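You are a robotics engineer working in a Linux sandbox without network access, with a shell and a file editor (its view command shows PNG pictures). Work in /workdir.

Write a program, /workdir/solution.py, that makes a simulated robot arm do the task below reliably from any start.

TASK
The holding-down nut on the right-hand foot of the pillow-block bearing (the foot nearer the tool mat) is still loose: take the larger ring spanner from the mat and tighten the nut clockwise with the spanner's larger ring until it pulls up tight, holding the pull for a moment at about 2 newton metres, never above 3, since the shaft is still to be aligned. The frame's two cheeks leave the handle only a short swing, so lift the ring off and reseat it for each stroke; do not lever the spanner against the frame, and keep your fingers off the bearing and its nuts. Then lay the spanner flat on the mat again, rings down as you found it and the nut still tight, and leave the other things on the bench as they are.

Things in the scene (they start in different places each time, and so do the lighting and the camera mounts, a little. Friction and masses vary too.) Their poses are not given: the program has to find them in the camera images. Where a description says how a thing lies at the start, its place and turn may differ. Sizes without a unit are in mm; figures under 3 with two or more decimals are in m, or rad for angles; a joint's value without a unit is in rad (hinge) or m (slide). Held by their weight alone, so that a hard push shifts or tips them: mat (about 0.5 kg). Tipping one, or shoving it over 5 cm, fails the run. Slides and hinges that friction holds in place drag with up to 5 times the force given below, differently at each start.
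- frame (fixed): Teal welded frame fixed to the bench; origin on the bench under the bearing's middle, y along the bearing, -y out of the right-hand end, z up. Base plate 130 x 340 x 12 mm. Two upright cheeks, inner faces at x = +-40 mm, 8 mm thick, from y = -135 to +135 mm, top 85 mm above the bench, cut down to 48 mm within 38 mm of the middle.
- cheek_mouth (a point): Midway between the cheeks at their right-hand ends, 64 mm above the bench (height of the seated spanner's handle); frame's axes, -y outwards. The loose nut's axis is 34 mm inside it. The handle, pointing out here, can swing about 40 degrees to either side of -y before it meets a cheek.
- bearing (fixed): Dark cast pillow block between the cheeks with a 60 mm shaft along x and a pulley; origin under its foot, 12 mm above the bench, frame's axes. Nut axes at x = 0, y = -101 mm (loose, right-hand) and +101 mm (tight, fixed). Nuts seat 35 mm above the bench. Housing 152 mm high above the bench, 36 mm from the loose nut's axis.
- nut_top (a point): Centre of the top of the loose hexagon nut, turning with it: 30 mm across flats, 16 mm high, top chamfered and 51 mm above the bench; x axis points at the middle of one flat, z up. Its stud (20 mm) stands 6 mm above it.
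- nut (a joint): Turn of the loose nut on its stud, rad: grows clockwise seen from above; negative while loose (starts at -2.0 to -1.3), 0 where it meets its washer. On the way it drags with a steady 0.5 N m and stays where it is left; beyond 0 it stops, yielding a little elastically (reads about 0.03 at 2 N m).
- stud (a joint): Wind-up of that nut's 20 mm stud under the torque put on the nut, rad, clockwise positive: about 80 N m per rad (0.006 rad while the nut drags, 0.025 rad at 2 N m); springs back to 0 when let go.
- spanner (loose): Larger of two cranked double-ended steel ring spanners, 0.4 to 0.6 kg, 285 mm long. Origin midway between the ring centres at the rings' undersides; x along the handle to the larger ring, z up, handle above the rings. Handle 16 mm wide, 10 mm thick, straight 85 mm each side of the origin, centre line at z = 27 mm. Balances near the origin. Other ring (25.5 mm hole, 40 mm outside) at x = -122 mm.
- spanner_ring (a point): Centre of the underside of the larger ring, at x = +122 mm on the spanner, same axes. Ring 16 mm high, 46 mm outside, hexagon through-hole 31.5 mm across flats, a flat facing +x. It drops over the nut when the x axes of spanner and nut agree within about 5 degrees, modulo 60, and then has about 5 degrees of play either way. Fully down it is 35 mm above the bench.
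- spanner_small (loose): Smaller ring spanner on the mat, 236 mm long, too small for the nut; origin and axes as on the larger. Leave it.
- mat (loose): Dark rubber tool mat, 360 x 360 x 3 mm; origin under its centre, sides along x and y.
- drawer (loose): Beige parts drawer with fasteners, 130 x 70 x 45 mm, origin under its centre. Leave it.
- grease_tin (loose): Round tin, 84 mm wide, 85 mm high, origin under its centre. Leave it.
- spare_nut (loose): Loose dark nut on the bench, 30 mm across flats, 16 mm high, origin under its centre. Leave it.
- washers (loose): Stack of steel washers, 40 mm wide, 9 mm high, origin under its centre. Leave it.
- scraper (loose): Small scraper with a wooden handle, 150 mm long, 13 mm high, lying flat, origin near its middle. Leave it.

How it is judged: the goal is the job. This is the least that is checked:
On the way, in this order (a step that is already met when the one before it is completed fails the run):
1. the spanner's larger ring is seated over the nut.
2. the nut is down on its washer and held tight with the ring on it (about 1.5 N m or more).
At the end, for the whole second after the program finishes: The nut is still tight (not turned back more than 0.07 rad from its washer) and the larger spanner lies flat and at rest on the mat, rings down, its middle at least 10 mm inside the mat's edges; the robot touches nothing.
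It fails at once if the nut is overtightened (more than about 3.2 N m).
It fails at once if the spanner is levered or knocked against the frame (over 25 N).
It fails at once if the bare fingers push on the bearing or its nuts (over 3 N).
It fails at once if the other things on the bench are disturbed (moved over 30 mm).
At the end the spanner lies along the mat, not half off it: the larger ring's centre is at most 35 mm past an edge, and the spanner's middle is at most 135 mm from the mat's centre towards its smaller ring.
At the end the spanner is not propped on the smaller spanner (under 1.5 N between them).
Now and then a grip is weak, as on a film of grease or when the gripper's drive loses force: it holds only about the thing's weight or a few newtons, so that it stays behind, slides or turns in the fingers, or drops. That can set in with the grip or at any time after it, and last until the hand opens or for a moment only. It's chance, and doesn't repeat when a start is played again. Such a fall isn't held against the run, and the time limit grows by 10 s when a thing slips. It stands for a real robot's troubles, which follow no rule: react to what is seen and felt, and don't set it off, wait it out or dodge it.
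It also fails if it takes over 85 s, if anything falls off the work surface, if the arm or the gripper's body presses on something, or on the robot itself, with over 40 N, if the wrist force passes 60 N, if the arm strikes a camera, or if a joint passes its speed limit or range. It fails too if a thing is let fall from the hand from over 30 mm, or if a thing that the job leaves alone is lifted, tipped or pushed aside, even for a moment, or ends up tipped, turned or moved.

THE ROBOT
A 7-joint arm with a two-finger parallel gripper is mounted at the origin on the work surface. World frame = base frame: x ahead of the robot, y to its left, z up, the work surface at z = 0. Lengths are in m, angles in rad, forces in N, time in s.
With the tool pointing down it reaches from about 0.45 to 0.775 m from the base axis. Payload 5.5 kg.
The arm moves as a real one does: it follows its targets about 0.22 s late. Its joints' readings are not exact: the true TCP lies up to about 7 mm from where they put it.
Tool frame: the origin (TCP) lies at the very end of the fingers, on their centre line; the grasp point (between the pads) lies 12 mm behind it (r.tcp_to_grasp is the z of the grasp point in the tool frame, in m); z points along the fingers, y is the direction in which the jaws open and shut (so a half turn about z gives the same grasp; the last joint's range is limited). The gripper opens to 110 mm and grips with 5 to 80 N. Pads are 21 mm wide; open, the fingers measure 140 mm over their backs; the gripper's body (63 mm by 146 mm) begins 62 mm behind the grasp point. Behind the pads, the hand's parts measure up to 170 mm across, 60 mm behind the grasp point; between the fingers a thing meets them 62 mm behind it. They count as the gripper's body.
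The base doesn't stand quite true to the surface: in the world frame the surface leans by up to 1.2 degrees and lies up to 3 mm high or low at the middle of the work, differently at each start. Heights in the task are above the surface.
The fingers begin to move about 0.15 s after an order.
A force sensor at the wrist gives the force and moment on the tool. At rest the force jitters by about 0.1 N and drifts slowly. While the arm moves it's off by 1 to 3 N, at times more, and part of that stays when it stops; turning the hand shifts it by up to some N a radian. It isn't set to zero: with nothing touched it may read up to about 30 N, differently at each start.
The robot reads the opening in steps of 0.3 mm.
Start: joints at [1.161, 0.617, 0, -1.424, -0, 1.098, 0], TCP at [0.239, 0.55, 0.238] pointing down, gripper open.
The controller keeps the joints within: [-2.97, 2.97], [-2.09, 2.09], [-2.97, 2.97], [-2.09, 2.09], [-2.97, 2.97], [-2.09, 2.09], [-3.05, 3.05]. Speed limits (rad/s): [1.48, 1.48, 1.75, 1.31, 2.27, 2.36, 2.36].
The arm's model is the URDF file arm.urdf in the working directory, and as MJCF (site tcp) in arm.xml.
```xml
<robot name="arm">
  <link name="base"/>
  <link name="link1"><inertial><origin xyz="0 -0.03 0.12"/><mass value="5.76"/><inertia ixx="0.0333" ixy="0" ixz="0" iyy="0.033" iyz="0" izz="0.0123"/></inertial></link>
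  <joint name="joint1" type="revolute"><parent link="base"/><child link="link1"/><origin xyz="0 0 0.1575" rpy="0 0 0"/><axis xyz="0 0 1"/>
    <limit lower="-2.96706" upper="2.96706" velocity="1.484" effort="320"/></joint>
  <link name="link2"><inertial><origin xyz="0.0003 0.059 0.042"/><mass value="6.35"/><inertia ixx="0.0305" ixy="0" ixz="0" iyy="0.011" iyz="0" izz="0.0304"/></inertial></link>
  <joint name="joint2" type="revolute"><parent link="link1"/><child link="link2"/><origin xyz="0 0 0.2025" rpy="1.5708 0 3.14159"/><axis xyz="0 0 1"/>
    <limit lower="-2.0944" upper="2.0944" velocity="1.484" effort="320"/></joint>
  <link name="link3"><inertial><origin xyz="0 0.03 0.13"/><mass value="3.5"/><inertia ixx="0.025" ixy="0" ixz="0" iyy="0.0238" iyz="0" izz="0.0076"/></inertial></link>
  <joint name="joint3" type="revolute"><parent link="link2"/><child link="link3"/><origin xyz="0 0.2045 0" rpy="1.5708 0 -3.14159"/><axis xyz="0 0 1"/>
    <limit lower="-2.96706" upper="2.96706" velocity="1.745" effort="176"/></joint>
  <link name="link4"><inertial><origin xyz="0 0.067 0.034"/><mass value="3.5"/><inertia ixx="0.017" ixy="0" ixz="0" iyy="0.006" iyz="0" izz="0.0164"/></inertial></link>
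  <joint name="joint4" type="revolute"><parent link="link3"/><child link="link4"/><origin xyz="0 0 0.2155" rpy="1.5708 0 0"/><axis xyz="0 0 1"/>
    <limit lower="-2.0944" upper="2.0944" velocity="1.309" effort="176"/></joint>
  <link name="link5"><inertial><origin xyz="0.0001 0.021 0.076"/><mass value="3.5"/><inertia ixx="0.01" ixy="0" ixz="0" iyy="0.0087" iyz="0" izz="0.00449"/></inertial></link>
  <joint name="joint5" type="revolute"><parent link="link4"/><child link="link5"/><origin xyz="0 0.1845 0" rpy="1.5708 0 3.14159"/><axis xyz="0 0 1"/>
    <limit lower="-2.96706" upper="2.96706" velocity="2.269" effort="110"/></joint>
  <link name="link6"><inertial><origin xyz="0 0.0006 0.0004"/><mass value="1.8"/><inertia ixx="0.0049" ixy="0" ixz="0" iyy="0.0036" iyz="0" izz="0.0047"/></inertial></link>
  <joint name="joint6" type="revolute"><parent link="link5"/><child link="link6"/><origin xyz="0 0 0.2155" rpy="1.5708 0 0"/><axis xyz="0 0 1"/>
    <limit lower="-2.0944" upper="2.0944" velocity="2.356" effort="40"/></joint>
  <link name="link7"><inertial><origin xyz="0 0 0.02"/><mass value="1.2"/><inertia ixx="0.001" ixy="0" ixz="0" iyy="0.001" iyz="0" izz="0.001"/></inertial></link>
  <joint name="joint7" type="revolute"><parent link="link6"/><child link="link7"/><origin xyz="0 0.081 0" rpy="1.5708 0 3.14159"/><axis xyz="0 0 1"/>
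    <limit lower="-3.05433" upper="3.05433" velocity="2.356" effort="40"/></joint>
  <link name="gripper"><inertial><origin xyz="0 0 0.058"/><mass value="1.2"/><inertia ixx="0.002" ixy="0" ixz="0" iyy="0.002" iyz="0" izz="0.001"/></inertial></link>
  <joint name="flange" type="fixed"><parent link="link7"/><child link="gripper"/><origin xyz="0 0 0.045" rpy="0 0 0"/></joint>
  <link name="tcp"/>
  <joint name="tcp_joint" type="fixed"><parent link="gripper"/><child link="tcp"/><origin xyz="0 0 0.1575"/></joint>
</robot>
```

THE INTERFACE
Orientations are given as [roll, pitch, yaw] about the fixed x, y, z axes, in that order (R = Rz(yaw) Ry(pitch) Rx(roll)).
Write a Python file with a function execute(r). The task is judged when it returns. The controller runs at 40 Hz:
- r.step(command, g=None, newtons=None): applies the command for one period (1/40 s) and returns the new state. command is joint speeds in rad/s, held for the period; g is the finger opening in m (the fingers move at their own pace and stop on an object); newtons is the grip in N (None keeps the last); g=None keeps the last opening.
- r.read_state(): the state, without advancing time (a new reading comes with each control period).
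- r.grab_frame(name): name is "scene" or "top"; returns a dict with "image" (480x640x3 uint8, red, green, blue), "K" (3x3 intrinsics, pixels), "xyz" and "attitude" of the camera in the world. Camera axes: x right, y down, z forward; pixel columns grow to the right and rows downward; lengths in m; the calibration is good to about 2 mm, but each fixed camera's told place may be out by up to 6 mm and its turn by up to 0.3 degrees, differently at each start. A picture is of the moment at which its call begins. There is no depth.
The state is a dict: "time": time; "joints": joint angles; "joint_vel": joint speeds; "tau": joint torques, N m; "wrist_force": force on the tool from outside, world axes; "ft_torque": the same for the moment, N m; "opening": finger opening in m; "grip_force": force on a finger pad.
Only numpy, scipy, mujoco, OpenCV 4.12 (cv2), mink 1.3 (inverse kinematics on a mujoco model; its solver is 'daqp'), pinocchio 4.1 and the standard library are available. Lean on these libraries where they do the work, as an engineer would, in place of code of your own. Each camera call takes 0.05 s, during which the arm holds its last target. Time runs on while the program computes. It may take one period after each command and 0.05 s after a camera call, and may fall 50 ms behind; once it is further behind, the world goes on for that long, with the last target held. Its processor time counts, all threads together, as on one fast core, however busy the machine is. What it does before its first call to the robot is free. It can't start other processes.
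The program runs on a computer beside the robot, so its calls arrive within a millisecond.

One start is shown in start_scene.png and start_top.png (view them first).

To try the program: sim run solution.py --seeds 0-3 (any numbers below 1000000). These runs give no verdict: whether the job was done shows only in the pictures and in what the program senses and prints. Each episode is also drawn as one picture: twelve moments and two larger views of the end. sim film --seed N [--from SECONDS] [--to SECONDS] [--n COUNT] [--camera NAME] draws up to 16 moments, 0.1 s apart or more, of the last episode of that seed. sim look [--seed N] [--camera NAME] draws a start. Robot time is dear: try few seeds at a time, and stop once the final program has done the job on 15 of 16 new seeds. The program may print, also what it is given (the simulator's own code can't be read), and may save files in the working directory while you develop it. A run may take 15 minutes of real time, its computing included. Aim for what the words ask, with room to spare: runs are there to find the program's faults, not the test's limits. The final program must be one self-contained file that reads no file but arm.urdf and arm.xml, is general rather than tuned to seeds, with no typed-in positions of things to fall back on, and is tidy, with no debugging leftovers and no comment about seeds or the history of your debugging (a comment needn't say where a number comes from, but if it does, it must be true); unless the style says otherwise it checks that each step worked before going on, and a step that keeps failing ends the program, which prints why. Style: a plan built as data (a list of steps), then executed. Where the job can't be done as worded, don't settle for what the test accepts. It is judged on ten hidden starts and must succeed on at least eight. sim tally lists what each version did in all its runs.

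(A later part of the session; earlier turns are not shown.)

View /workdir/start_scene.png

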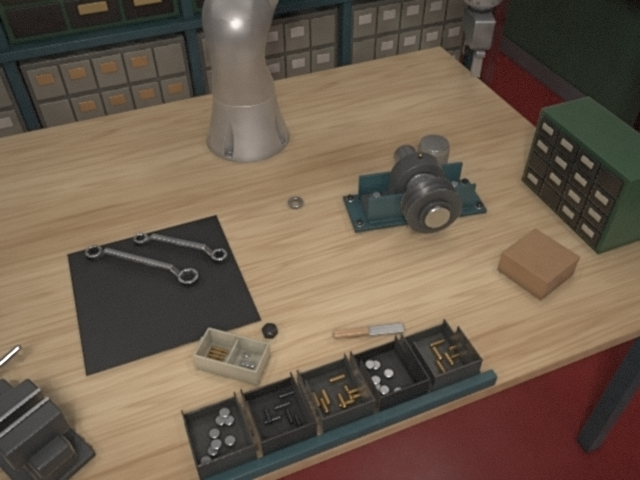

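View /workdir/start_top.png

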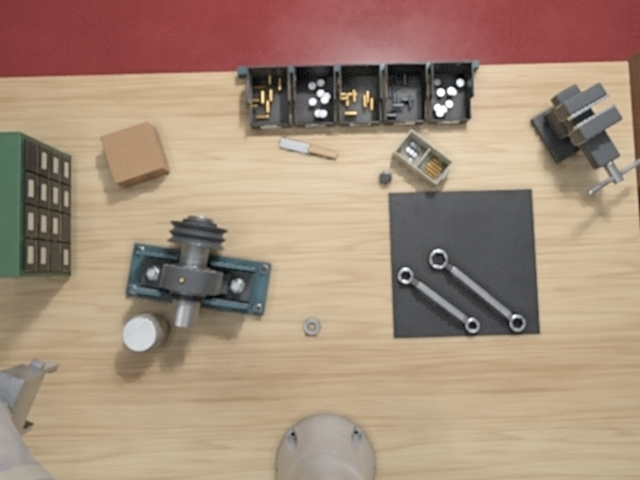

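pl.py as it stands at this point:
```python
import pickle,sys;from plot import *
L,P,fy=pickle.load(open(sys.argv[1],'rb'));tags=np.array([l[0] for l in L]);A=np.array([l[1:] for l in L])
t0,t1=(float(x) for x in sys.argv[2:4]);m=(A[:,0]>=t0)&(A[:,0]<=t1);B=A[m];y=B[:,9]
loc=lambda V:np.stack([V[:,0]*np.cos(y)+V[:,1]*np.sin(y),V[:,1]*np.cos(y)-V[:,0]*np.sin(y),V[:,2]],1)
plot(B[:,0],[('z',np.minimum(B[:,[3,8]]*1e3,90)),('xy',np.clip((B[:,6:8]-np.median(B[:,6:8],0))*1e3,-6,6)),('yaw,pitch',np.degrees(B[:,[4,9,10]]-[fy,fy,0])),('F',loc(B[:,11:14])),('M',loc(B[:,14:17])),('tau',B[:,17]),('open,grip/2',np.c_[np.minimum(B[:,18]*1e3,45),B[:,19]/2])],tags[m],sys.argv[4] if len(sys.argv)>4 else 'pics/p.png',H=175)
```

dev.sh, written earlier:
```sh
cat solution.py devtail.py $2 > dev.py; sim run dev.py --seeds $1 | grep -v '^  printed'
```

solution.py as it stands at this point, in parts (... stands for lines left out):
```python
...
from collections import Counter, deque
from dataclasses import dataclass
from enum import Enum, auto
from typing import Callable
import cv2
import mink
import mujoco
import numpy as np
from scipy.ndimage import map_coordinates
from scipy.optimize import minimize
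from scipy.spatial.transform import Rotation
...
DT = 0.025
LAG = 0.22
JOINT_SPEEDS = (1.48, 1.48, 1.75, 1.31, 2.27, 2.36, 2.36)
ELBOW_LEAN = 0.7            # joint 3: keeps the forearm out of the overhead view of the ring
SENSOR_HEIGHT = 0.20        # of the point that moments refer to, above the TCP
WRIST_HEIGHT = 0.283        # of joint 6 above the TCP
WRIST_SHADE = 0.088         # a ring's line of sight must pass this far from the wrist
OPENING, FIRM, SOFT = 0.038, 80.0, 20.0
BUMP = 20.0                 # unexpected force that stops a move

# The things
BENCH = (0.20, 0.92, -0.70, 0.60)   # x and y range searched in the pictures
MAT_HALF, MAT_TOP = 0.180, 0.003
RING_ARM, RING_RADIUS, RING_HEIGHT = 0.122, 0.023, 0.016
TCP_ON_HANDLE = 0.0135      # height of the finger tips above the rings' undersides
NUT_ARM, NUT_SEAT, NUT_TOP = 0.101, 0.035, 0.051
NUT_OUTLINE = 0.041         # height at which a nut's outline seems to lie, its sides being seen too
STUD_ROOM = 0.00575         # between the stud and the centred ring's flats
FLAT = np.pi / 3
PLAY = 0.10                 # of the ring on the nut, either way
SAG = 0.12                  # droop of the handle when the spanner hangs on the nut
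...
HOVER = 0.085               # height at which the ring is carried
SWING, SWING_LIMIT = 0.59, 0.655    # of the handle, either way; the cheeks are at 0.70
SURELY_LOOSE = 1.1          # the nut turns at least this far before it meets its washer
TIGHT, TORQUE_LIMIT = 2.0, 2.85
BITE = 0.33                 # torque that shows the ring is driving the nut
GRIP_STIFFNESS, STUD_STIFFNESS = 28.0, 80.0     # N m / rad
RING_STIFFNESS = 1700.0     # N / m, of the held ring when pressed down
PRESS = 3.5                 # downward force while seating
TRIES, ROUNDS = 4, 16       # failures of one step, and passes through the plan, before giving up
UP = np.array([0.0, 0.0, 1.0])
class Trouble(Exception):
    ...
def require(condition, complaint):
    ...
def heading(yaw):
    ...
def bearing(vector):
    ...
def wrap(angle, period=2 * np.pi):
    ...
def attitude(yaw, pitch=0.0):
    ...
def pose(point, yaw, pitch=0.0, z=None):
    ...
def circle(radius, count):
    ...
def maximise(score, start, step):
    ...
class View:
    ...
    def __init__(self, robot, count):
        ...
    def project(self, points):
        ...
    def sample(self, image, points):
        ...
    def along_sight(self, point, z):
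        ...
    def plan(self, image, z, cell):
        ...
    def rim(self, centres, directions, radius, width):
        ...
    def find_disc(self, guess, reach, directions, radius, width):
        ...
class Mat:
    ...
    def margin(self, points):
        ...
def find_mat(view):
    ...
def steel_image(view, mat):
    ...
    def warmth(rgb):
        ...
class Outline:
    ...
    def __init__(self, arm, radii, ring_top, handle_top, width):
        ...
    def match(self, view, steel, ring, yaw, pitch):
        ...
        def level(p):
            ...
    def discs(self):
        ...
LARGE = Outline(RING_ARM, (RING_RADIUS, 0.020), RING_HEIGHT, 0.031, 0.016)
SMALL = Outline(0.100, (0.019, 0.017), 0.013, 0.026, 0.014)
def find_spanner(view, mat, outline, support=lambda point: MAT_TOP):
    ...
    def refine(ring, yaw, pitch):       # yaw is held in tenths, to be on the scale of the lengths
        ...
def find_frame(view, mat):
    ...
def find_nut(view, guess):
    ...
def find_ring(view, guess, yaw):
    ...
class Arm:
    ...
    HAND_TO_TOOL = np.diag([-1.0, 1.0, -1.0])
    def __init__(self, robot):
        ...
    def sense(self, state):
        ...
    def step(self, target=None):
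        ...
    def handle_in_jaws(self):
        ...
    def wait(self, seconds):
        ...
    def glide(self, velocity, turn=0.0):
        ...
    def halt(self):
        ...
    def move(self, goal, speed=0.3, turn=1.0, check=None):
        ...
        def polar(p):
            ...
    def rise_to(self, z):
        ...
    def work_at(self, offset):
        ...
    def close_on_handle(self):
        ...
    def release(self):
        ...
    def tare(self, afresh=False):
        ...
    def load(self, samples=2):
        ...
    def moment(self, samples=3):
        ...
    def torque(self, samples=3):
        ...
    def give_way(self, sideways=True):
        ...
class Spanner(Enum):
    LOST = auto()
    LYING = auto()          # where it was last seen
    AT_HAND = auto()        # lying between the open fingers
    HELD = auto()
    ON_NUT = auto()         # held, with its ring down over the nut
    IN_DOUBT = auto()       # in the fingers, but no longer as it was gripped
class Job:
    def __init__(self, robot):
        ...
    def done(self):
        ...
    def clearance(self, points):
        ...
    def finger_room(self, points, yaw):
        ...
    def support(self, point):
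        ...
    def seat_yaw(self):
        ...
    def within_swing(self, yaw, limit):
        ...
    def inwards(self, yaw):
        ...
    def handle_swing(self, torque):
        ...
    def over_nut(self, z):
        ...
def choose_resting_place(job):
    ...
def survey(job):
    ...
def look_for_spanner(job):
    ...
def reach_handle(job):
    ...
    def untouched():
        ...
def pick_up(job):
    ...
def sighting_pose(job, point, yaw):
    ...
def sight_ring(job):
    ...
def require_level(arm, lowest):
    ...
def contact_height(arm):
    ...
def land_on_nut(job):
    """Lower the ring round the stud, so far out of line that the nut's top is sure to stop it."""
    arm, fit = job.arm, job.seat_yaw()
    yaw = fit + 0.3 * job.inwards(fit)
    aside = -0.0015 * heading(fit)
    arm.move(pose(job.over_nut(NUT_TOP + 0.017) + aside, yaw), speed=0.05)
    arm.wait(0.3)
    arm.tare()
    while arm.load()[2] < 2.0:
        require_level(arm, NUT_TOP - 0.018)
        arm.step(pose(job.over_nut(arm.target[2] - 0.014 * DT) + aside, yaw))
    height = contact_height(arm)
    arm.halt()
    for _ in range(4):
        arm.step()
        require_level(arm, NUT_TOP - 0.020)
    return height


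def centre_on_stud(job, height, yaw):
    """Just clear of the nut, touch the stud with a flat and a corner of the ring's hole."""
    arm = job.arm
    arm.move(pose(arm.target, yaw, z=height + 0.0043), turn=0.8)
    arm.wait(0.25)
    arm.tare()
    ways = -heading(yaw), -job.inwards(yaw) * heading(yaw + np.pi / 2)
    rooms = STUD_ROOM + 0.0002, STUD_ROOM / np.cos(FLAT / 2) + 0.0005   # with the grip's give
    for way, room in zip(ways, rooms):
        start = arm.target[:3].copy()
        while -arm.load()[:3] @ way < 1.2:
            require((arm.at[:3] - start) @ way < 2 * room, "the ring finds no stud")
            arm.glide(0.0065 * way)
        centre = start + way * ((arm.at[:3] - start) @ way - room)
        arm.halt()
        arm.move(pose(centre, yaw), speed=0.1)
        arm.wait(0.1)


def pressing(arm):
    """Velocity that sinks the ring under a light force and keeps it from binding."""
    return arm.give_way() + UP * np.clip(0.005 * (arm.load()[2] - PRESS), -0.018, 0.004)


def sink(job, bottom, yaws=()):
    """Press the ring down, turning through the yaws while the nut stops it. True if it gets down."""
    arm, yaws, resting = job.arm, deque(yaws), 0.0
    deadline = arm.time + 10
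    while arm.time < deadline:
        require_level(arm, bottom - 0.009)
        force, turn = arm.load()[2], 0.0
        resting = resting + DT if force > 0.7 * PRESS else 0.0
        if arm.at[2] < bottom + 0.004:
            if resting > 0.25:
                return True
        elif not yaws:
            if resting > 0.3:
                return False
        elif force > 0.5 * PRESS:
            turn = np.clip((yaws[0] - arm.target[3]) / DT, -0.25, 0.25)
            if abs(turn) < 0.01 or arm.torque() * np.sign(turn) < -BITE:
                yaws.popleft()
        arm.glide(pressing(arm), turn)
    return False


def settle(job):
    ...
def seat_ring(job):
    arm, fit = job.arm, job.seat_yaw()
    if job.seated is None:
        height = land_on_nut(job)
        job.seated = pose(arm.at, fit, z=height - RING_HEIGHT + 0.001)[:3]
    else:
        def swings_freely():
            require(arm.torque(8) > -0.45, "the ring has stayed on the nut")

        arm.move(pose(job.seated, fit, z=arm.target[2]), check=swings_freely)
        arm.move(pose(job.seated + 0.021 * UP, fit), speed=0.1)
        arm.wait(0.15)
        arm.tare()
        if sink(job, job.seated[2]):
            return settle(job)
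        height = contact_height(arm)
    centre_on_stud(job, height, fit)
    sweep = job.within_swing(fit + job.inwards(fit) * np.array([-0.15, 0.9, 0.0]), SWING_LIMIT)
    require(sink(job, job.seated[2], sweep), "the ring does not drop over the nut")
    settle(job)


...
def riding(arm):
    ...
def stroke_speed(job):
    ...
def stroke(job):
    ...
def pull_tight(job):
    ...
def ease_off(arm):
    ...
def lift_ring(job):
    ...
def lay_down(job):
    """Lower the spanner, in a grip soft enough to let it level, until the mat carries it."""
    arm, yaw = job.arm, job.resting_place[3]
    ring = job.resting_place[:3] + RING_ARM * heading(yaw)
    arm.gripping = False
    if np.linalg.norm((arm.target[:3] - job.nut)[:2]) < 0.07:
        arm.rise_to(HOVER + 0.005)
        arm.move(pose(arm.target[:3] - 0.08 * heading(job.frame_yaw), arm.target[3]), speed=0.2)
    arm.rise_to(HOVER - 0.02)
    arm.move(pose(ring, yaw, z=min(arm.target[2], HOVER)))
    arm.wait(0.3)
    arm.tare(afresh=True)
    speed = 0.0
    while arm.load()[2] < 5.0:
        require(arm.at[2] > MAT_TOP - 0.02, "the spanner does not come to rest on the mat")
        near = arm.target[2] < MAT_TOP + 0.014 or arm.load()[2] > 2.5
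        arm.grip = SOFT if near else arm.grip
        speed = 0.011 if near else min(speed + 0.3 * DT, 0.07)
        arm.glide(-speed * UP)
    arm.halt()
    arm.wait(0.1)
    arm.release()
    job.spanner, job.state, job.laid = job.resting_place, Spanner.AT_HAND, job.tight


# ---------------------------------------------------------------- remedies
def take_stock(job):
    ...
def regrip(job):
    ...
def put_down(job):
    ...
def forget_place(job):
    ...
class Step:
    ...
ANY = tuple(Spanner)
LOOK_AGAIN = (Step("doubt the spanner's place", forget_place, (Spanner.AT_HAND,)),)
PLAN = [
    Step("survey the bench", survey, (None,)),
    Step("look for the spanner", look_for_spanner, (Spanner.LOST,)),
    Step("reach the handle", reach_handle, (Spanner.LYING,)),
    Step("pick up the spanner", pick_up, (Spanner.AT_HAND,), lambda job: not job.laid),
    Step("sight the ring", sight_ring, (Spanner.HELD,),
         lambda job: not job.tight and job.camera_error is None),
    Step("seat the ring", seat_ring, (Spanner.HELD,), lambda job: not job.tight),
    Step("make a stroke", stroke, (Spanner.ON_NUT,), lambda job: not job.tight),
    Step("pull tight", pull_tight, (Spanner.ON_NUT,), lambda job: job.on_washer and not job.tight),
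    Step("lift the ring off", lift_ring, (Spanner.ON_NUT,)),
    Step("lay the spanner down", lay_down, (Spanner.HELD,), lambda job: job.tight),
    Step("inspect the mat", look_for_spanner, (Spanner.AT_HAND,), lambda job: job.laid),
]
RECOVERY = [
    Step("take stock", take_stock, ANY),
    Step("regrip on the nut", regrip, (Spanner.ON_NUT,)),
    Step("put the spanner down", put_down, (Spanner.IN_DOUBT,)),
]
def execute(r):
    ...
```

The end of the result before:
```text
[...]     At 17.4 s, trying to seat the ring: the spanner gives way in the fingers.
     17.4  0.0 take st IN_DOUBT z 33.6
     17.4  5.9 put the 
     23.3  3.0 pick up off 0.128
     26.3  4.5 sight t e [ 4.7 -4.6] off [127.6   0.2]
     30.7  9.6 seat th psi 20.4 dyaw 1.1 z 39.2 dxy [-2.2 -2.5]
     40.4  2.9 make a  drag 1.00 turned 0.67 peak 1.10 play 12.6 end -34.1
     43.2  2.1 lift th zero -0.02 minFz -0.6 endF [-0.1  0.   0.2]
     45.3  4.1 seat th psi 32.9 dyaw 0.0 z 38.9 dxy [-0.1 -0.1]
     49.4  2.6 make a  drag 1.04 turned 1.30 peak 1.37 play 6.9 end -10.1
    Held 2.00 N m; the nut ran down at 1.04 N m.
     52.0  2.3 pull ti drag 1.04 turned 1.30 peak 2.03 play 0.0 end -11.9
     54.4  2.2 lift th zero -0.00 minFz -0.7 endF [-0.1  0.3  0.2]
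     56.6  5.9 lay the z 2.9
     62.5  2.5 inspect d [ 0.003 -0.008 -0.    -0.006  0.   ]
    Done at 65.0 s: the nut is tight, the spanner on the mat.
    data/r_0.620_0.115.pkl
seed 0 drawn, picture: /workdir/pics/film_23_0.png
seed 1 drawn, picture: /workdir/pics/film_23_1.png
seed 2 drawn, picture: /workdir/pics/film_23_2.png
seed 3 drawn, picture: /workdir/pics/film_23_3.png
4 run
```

```bash
cd /workdir; python3 pl.py data/r_0.602_0.153.pkl 13 47 pics/p0.png; python3 pl.py data/r_0.620_0.115.pkl 13 44 pics/p1.png
```

View /workdir/pics/p0.png

View /workdir/pics/p1.png

View /workdir/pics/film_23_3.png

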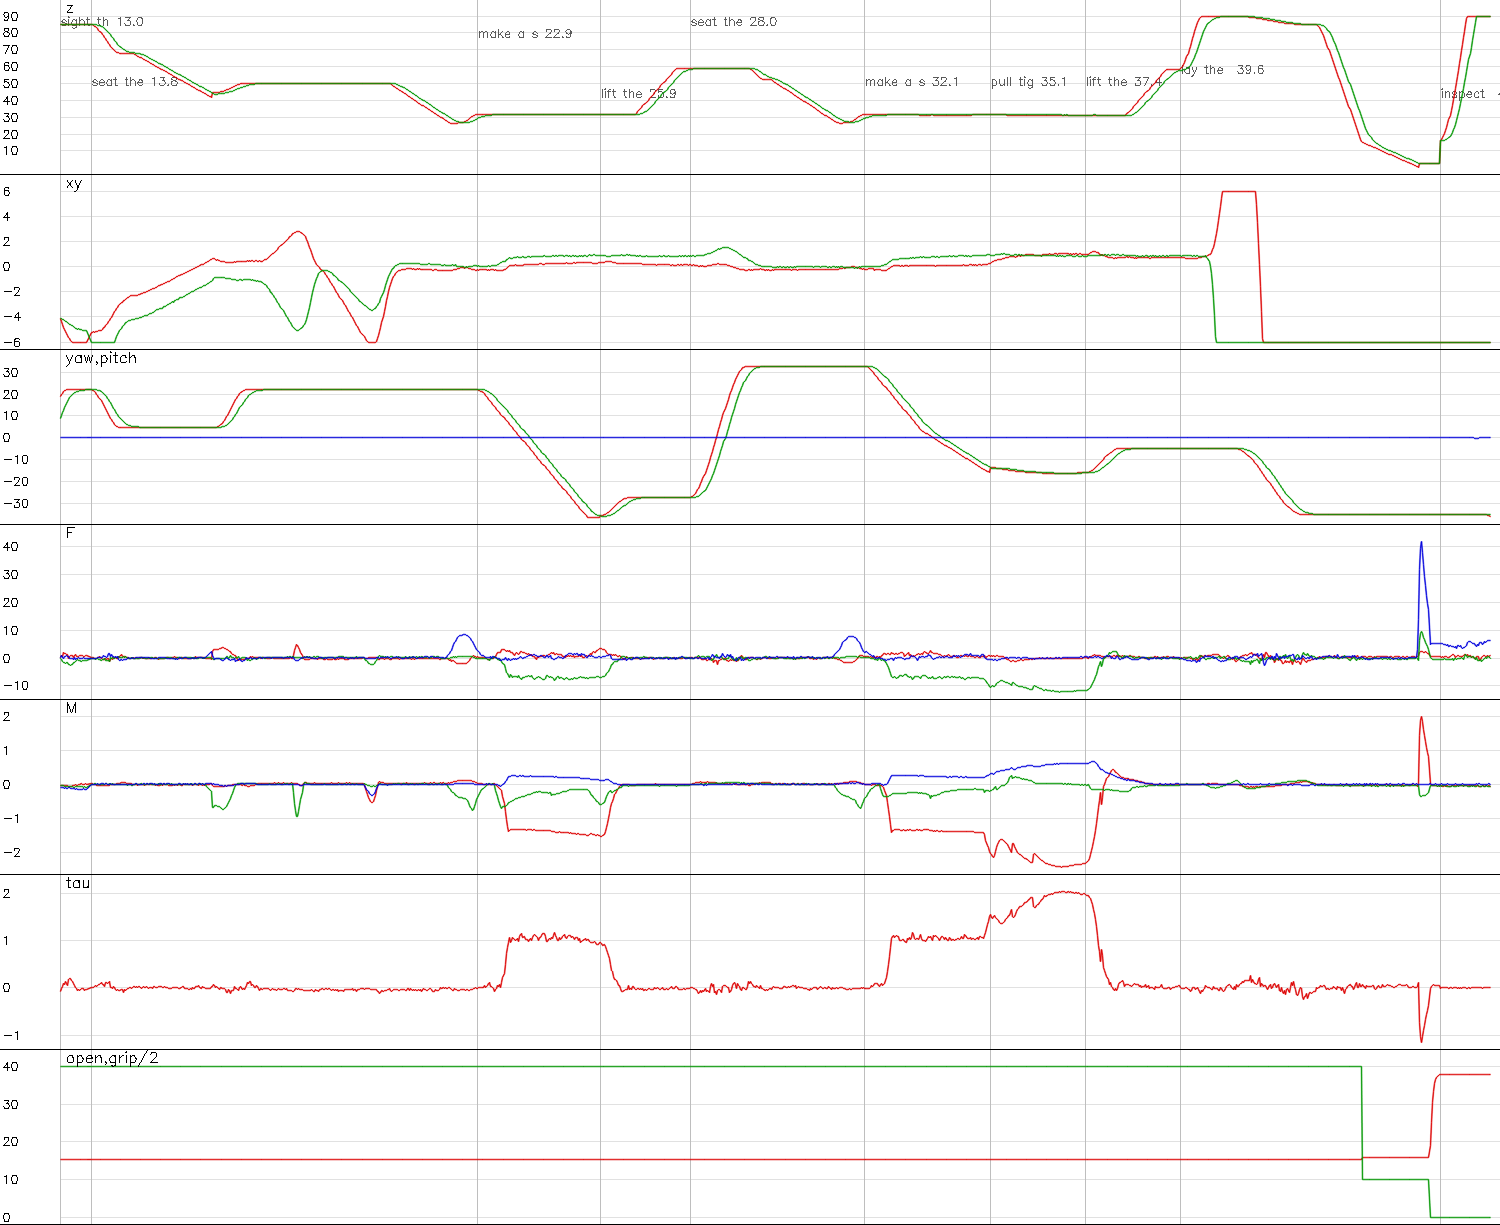

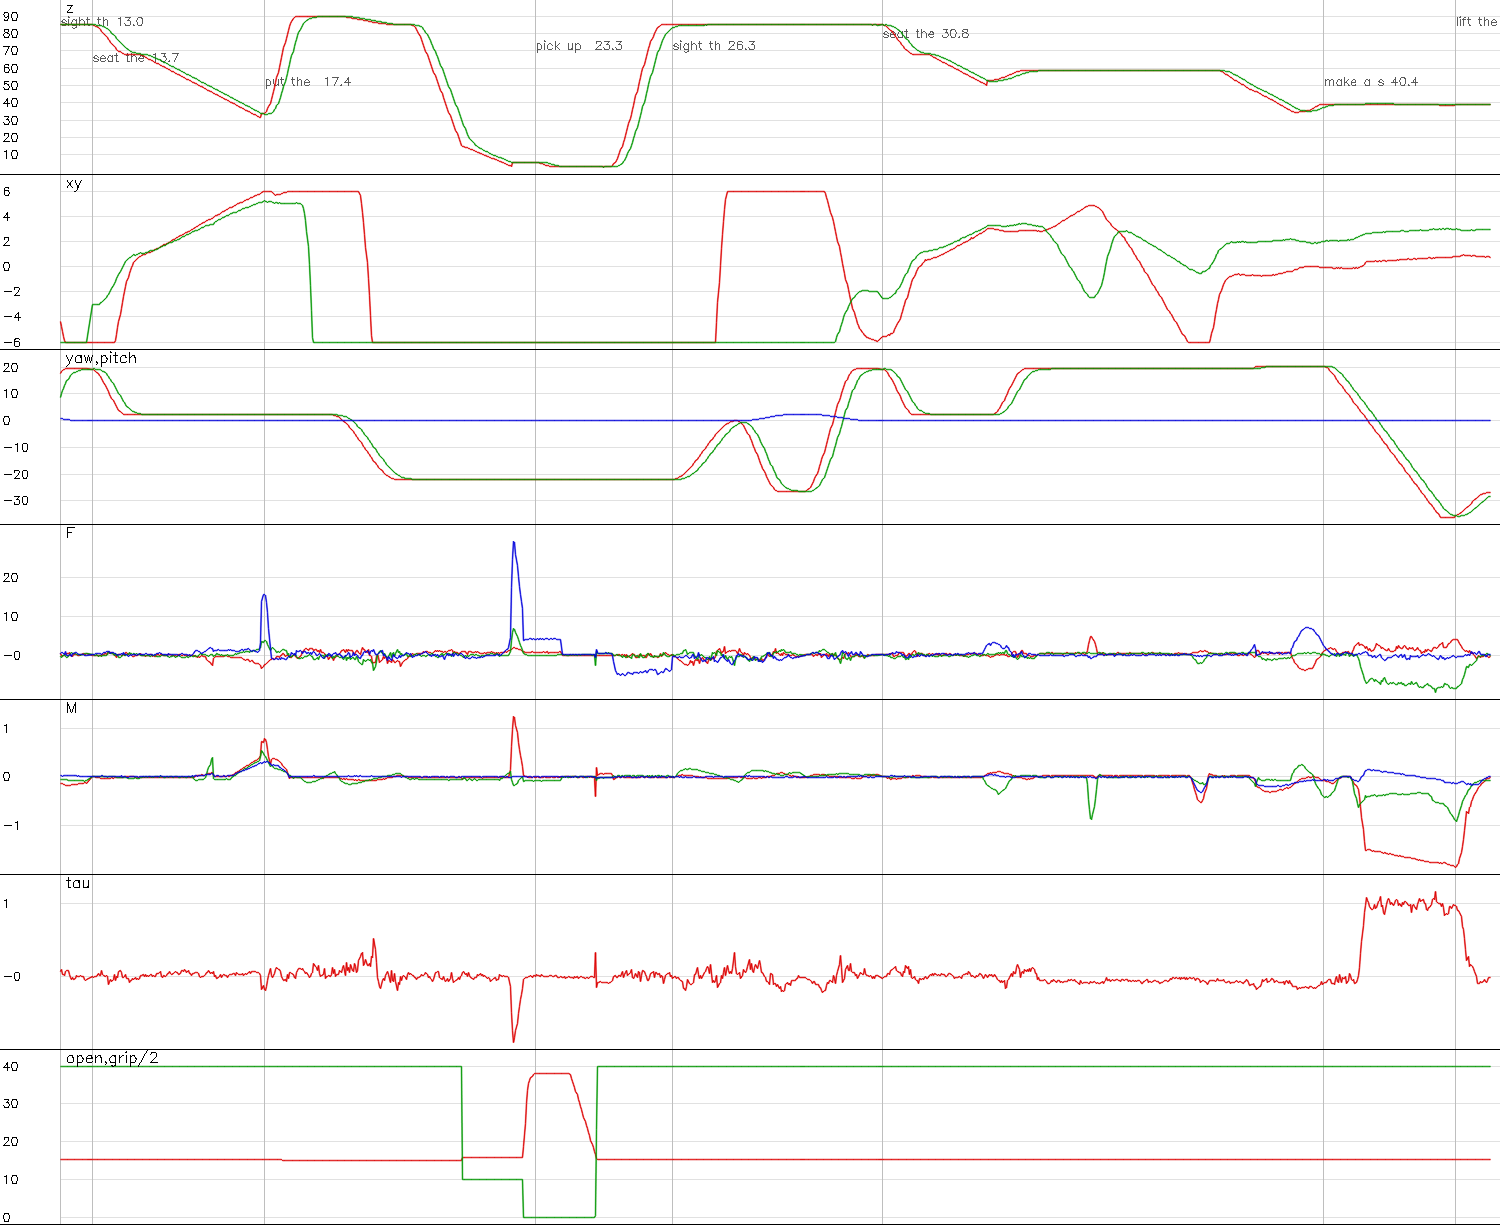

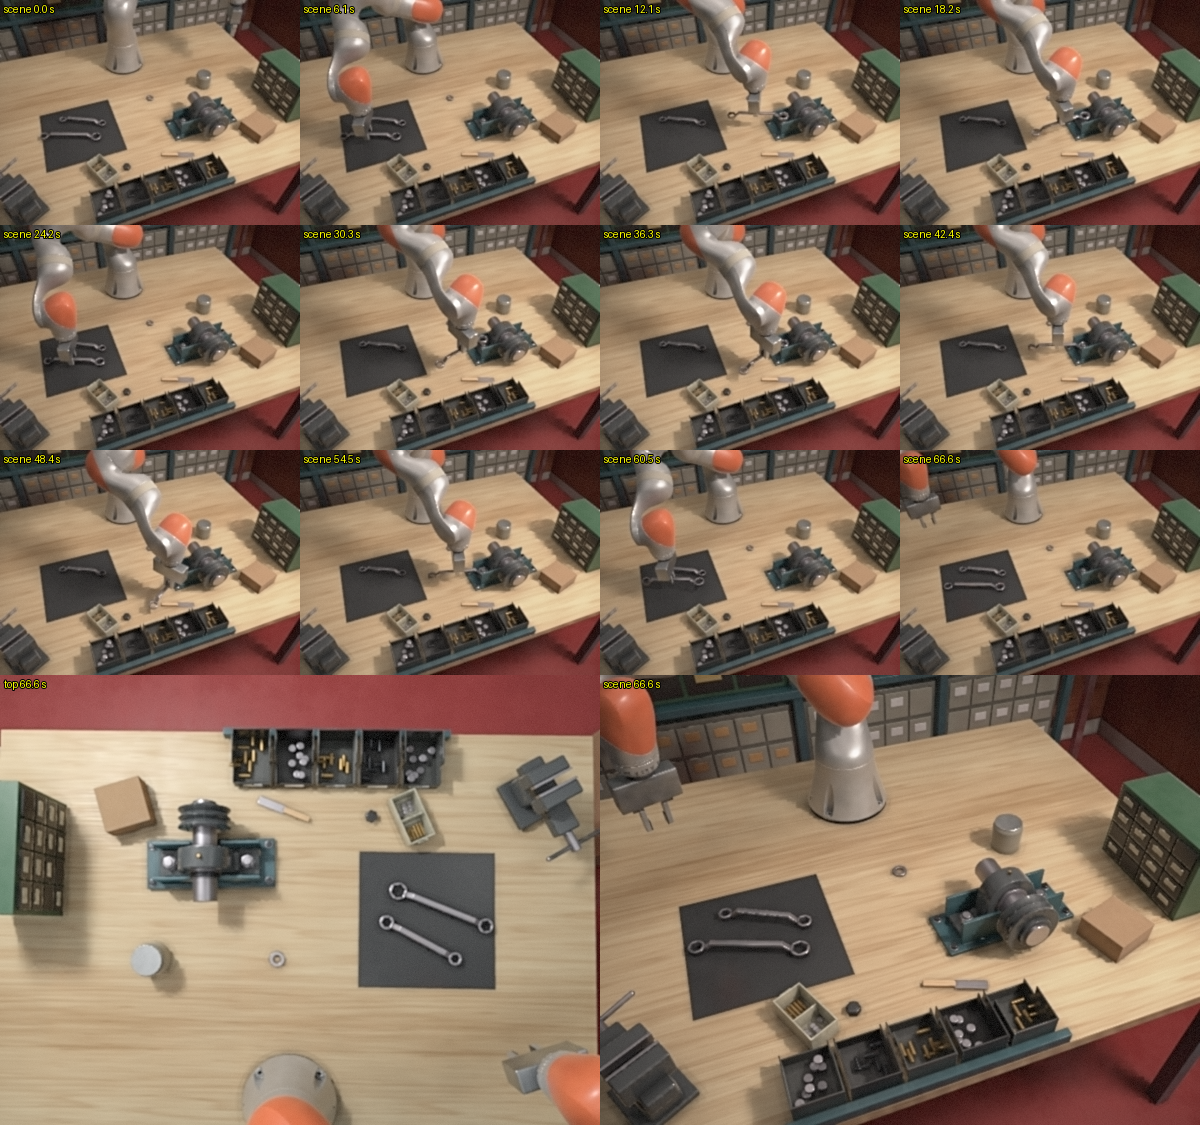

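```bash
cd /workdir; python3 - <<'E'
s=open('solution.py').read()
def rep(a,b):
    global s
    assert s.count(a)==1,(s.count(a),a); s=s.replace(a,b)
rep("0.038, 80.0, 20.0","0.038, 80.0, 12.0")
rep('''    speed = 0.0
    while arm.load()[2] < 5.0:
        require(arm.at[2] > MAT_TOP - 0.02, "the spanner does not come to rest on the mat")
        near = arm.target[2] < MAT_TOP + 0.014 or arm.load()[2] > 2.5
        arm.grip = SOFT if near else arm.grip
        speed = 0.011 if near else min(speed + 0.3 * DT, 0.07)
        arm.glide(-speed * UP)
    arm.halt()
''','''    speed = 0.0
    while arm.load()[2] < 4.5:
        require(arm.at[2] > MAT_TOP - 0.02, "the spanner does not come to rest on the mat")
        height = arm.target[2] - MAT_TOP
        if height < 0.012 or arm.load()[2] > 2.5:
            arm.grip = SOFT
        speed = min(speed + 0.3 * DT, np.clip(2.6 * (height - 0.004), 0.005, 0.08))
        arm.glide(-speed * UP)
    arm.halt()
''')
rep('''    while arm.load()[2] < 2.0:
        require_level(arm, NUT_TOP - 0.018)
''','''    last_free = arm.at[2]
    while arm.load()[2] < 2.0:
        if np.linalg.norm(arm.load(4)[:3]) < 0.7:
            last_free = arm.at[2]
        require_level(arm, max(NUT_TOP - 0.018, last_free - 0.008))
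''')
rep('''    """Just clear of the nut, touch the stud with a flat and a corner of the ring's hole."""''','''    """Just clear of the nut, touch the stud with a flat and a corner of the ring's hole.

    From far off to one side the first touch may be on the wrong flat, so it is then done again.
    """''')
rep('''    ways = -heading(yaw), -job.inwards(yaw) * heading(yaw + np.pi / 2)
    rooms = STUD_ROOM + 0.0002, STUD_ROOM / np.cos(FLAT / 2) + 0.0005   # with the grip's give
    for way, room in zip(ways, rooms):
        start = arm.target[:3].copy()
        while -arm.load()[:3] @ way < 1.2:
            require((arm.at[:3] - start) @ way < 2 * room, "the ring finds no stud")
            arm.glide(0.0065 * way)
        centre = start + way * ((arm.at[:3] - start) @ way - room)
        arm.halt()
        arm.move(pose(centre, yaw), speed=0.1)
        arm.wait(0.1)
''','''    for _ in range(2):
        # The small additions are what the grip gives before the touch is felt.
        touch_stud(arm, -heading(yaw), STUD_ROOM + 0.0002)
        sideways = -job.inwards(yaw) * heading(yaw + np.pi / 2)
        if abs(touch_stud(arm, sideways, STUD_ROOM / np.cos(FLAT / 2) + 0.0005)) < 0.0028:
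            break
''')
rep('''def centre_on_stud(''','''def touch_stud(arm, way, room):
    """Move until the ring touches the stud, then back by `room`. Returns the net shift."""
    start = arm.target.copy()
    while -arm.load()[:3] @ way < 1.2:
        require((arm.at - start)[:3] @ way < 2 * room, "the ring finds no stud")
        arm.glide(0.0065 * way)
    shift = (arm.at - start)[:3] @ way - room
    arm.halt()
    arm.move(pose(start[:3] + shift * way, start[3]), speed=0.1)
    arm.wait(0.1)
    return shift


def centre_on_stud(''')
rep('''def pressing(arm):
    """Velocity that sinks the ring under a light force and keeps it from binding."""
    return arm.give_way() + UP * np.clip(0.005 * (arm.load()[2] - PRESS), -0.018, 0.004)


''','')
rep("        arm.glide(pressing(arm), turn)\n","""        fastest = np.clip(3.0 * (arm.target[2] - bottom), 0.008, 0.018)
        arm.glide(arm.give_way() + UP * np.clip(0.005 * (force - PRESS), -fastest, 0.004), turn)
""")
rep('''    centre_on_stud(job, height, fit)
    sweep = job.within_swing(fit + job.inwards(fit) * np.array([-0.15, 0.9, 0.0]), SWING_LIMIT)
    require(sink(job, job.seated[2], sweep), "the ring does not drop over the nut")
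    settle(job)
''','''    for sweep in ([-0.15, 0.2], [-0.15, 0.9]):
        centre_on_stud(job, height, fit)
        yaws = job.within_swing(fit + job.inwards(fit) * np.array(sweep), SWING_LIMIT)
        if sink(job, job.seated[2], yaws):
            return settle(job)
        height = contact_height(arm)
    raise Trouble("the ring does not drop over the nut")
''')
open('solution.py','w').write(s)
E
cat > t_inj.py <<'E'

class _Inj:
    """kind: dip (50 N until open), weak (5 N, reading hidden, until open), drop (jaws forced open briefly), blip"""
    def __init__(s,r): s.r=r;s.t0={};s.on=None;s.last='';s.ev=None;s.t=0;s.cnt=Counter();s.ts=0
    def __getattr__(s,n): return getattr(s.r,n)
    def step(s,v,g=None,n=None):
        j=_J[0]
        if s.ev is None: s.ev=list(min(SCEN.items(),key=lambda kv:np.hypot(*(j.nut[:2]-kv[0])))[1])
        if _TAG[0]!=s.last: s.last=_TAG[0];s.cnt[s.last]+=1;s.ts=s.t
        if s.ev and s.last.startswith(s.ev[0][0]) and s.cnt[s.last]>=s.ev[0][1] and s.t-s.ts>=s.ev[0][2]:
            s.on=(s.ev.pop(0)[3],s.t);print('   INJECT',s.on)
        n0=n
        if s.on:
            k,t=s.on
            if k=='drop':
                if s.t-t<.1: g=.022
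                else: s.on=None
            elif g and g>.03: s.on=None
            else: n=50 if k=='dip' else 5
        st=s.r.step(v,g,n);s.t=st['time']
        if s.on and s.on[0]=='weak': st=dict(st,grip_force=n0)
        return st
_ex2=execute
def execute(r): _ex2(_Inj(r))
E
cat t_inj.py > t1.py; cat >> t1.py <<'E'
SCEN={(.548,-.006):[('make a',1,1.5,'dip'),('pull',1,.8,'dip')],(.602,.153):[('sight',1,.8,'drop')],(.644,.019):[('sight',1,3.5,'drop')],(.62,.115):[('lift the',1,1.0,'drop'),('lift the',3,.7,'weak')]}
E
sh dev.sh 0-3 t1.py
```

```text
seed 0: stopped at 85.00 s: out of time (85.0 s, 0.51 s of it while the program computed)
  peaks (forces smoothed over 0.04 s; joint_speed as a share of its limit): {'wrist_N': 11.02, 'joint_speed': 0.72}
      0.0  0.0 survey  nut [ 0.548 -0.006] fy 78.6 fit 19.0 sp [ 0.51  -0.423  0.996] rest [ 0.512 -0.407  0.796]
      0.0  6.3 reach t 
      6.3  2.9 pick up off 0.122
      9.2  4.2 sight t e [ 4.6 -0.1] off [123.    1.1]
     13.5  8.8 seat th psi 19.0 dyaw 0.0 z 39.6 dxy [1.6 0.3]
       INJECT ('dip', 23.7333)
    At 23.8 s, trying to make a stroke: the grip has gone weak.
     23.8  0.8 take st ON_NUT z 39.3
     24.6  4.1 regrip  ON_NUT z 39.0
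     28.7  1.9 make a  drag 0.95 turned 0.83 peak 1.00 play 5.3 end -34.0
     30.6  2.2 lift th zero -0.05 minFz -0.8 endF [-0.4 -0.   0.1]
     32.7  4.2 seat th psi 33.0 dyaw 0.0 z 41.2 dxy [ 0.8 -0.5]
     36.9  3.2 make a  drag 1.02 turned 1.54 peak 1.31 play 4.3 end -11.8
       INJECT ('dip', 40.9583)
    At 41.0 s, trying to pull tight: the grip has gone weak.
     41.0  0.9 take st ON_NUT z 40.5
     41.9  4.0 regrip  ON_NUT z 41.1
     46.0  0.9 make a  drag 1.02 turned 1.64 peak 1.32 play 2.0 end -12.8
     46.9  5.1 pull ti drag 1.02 turned 1.64 peak 1.75 play 0.0 end -37.6
     52.0  1.1 lift th zero -0.01 minFz -3.6 endF [-0.   0.1  0.2]
    At 75.5 s, trying to seat the ring: the ring does not drop over the nut.
     75.5  1.4 take st IN_DOUBT z 49.1
    data/r_0.548_-0.006.pkl
seed 1: ran (60.03 s, 0.78 s of it while the program computed)
  peaks (forces smoothed over 0.04 s; joint_speed as a share of its limit): {'wrist_N': 12.51, 'joint_speed': 0.78}
      0.0  0.0 survey  nut [0.602 0.153] fy 99.8 fit 22.1 sp [ 0.382 -0.346  1.131] rest [ 0.393 -0.346  1.131]
      0.0  6.4 reach t 
      6.4  2.9 pick up off 0.122
       INJECT ('drop', 10.1417)
    At 10.3 s, trying to sight the ring: the grip has gone weak.
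     10.3  0.0 take st IN_DOUBT z 85.0
    At 10.4 s, trying to put the spanner down: the spanner has slipped from between the pads.
     10.4  0.0 take st LOST z 85.1
     10.4  2.8 look fo d [ 0.176  0.189 -0.     0.537  0.   ]
     13.1  4.1 reach t 
     17.2  2.9 pick up off 0.122
     20.1  3.8 sight t e [0.3 5.2] off [116.9   1.1]
     23.9  9.2 seat th psi 22.1 dyaw 0.0 z 36.8 dxy [0.4 0.4]
     33.1  2.9 make a  drag 1.03 turned 0.78 peak 1.09 play 8.0 end -34.2
     36.0  2.1 lift th zero -0.05 minFz -0.5 endF [-0.4 -0.1  0.1]
     38.1  4.5 seat th psi 32.8 dyaw 0.0 z 36.4 dxy [0.2 0.3]
     42.6  3.0 make a  drag 1.08 turned 1.42 peak 1.41 play 6.4 end -10.4
    Held 1.99 N m; the nut ran down at 1.08 N m.
     45.6  2.4 pull ti drag 1.08 turned 1.42 peak 2.06 play 0.0 end -12.4
     48.0  2.2 lift th zero 0.05 minFz -0.4 endF [ 0.3 -0.1  0.4]
     50.2  5.8 lay the z 8.0
     56.1  2.4 inspect d [ 0.001  0.003 -0.    -0.003  0.   ]
    Done at 58.4 s: the nut is tight, the spanner on the mat.
    data/r_0.602_0.153.pkl
seed 2: ran (19.48 s, 0.73 s of it while the program computed)
  peaks (forces smoothed over 0.04 s; joint_speed as a share of its limit): {'wrist_N': 5.86, 'joint_speed': 0.7}
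      0.0  0.0 survey  nut [0.644 0.019] fy 79.5 fit 13.3 sp [ 0.594 -0.376  1.366] rest [ 0.581 -0.367  1.366]
      0.0  6.1 reach t 
      6.1  2.9 pick up off 0.122
       INJECT ('drop', 12.5167)
    At 12.7 s, trying to sight the ring: the grip has gone weak.
     12.7  0.0 take st IN_DOUBT z 84.9
    At 12.7 s, trying to put the spanner down: the spanner has slipped from between the pads.
     12.7  0.0 take st LOST z 85.0
    At 15.9 s, trying to look for the spanner: a spanner is not to be seen.
     15.9  0.0 take st LOST z 159.7
    At 16.6 s, trying to look for the spanner: a spanner is not to be seen.
     16.6  0.0 take st LOST z 160.0
    At 17.3 s, trying to look for the spanner: a spanner is not to be seen.
     17.3  0.0 take st LOST z 160.0
    At 18.0 s, trying to look for the spanner: a spanner is not to be seen.
    Giving up: cannot look for the spanner.
    data/r_0.644_0.019.pkl
seed 3: stopped at 95.01 s: out of time (95.01 s, 0.64 s of it while the program computed)
  peaks (forces smoothed over 0.04 s; joint_speed as a share of its limit): {'wrist_N': 13.33, 'joint_speed': 0.73}
      0.0  0.0 survey  nut [0.62  0.115] fy 91.1 fit 19.3 sp [ 0.497 -0.41   1.207] rest [ 0.502 -0.385  1.207]
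      0.0  6.3 reach t 
      6.3  2.9 pick up off 0.122
    At 11.1 s, trying to sight the ring: the grip has gone weak.
     11.1  0.0 take st IN_DOUBT z 84.9
     11.1  5.1 put the 
     16.2  3.1 pick up off 0.122
     19.3  4.4 sight t e [ 4.4 -4.3] off [128.   0.]
     23.7 13.3 seat th psi 19.3 dyaw 0.0 z 39.0 dxy [-2.1 -2.2]
     37.1  2.8 make a  drag 1.06 turned 0.67 peak 1.14 play 11.4 end -34.0
       INJECT ('drop', 40.8583)
    At 41.1 s, trying to lift the ring off: the grip has gone weak.
     41.1  1.4 take st IN_DOUBT z 43.1
    At 42.5 s, trying to put the spanner down: the spanner has slipped from between the pads.
     42.5  0.0 take st LOST z 43.1
     42.5  3.5 look fo d [ 0.062  0.39   0.022 -0.089  0.177]
     46.0  4.4 reach t 
     50.4  2.5 pick up off 0.122
     52.9  2.7 sight t e [ 2.8 -4.7] off [123.2   1.8]
     55.6 12.7 seat th psi 33.0 dyaw 0.0 z 43.8 dxy [-2.6 -1.8]
     68.2  2.7 make a  drag 1.03 turned 1.32 peak 1.37 play 7.0 end -10.9
     70.9  6.0 pull ti drag 1.03 turned 1.32 peak 1.92 play 0.0 end -28.5
     77.0  2.0 lift th zero -0.03 minFz -5.9 endF [-0.3  0.1  0.2]
    data/r_0.620_0.115.pkl
seed 0 drawn, picture: /workdir/pics/film_27_0.png
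seed 1 drawn, picture: /workdir/pics/film_27_1.png
seed 2 drawn, picture: /workdir/pics/film_27_2.png
seed 3 drawn, picture: /workdir/pics/film_27_3.png
4 run
```

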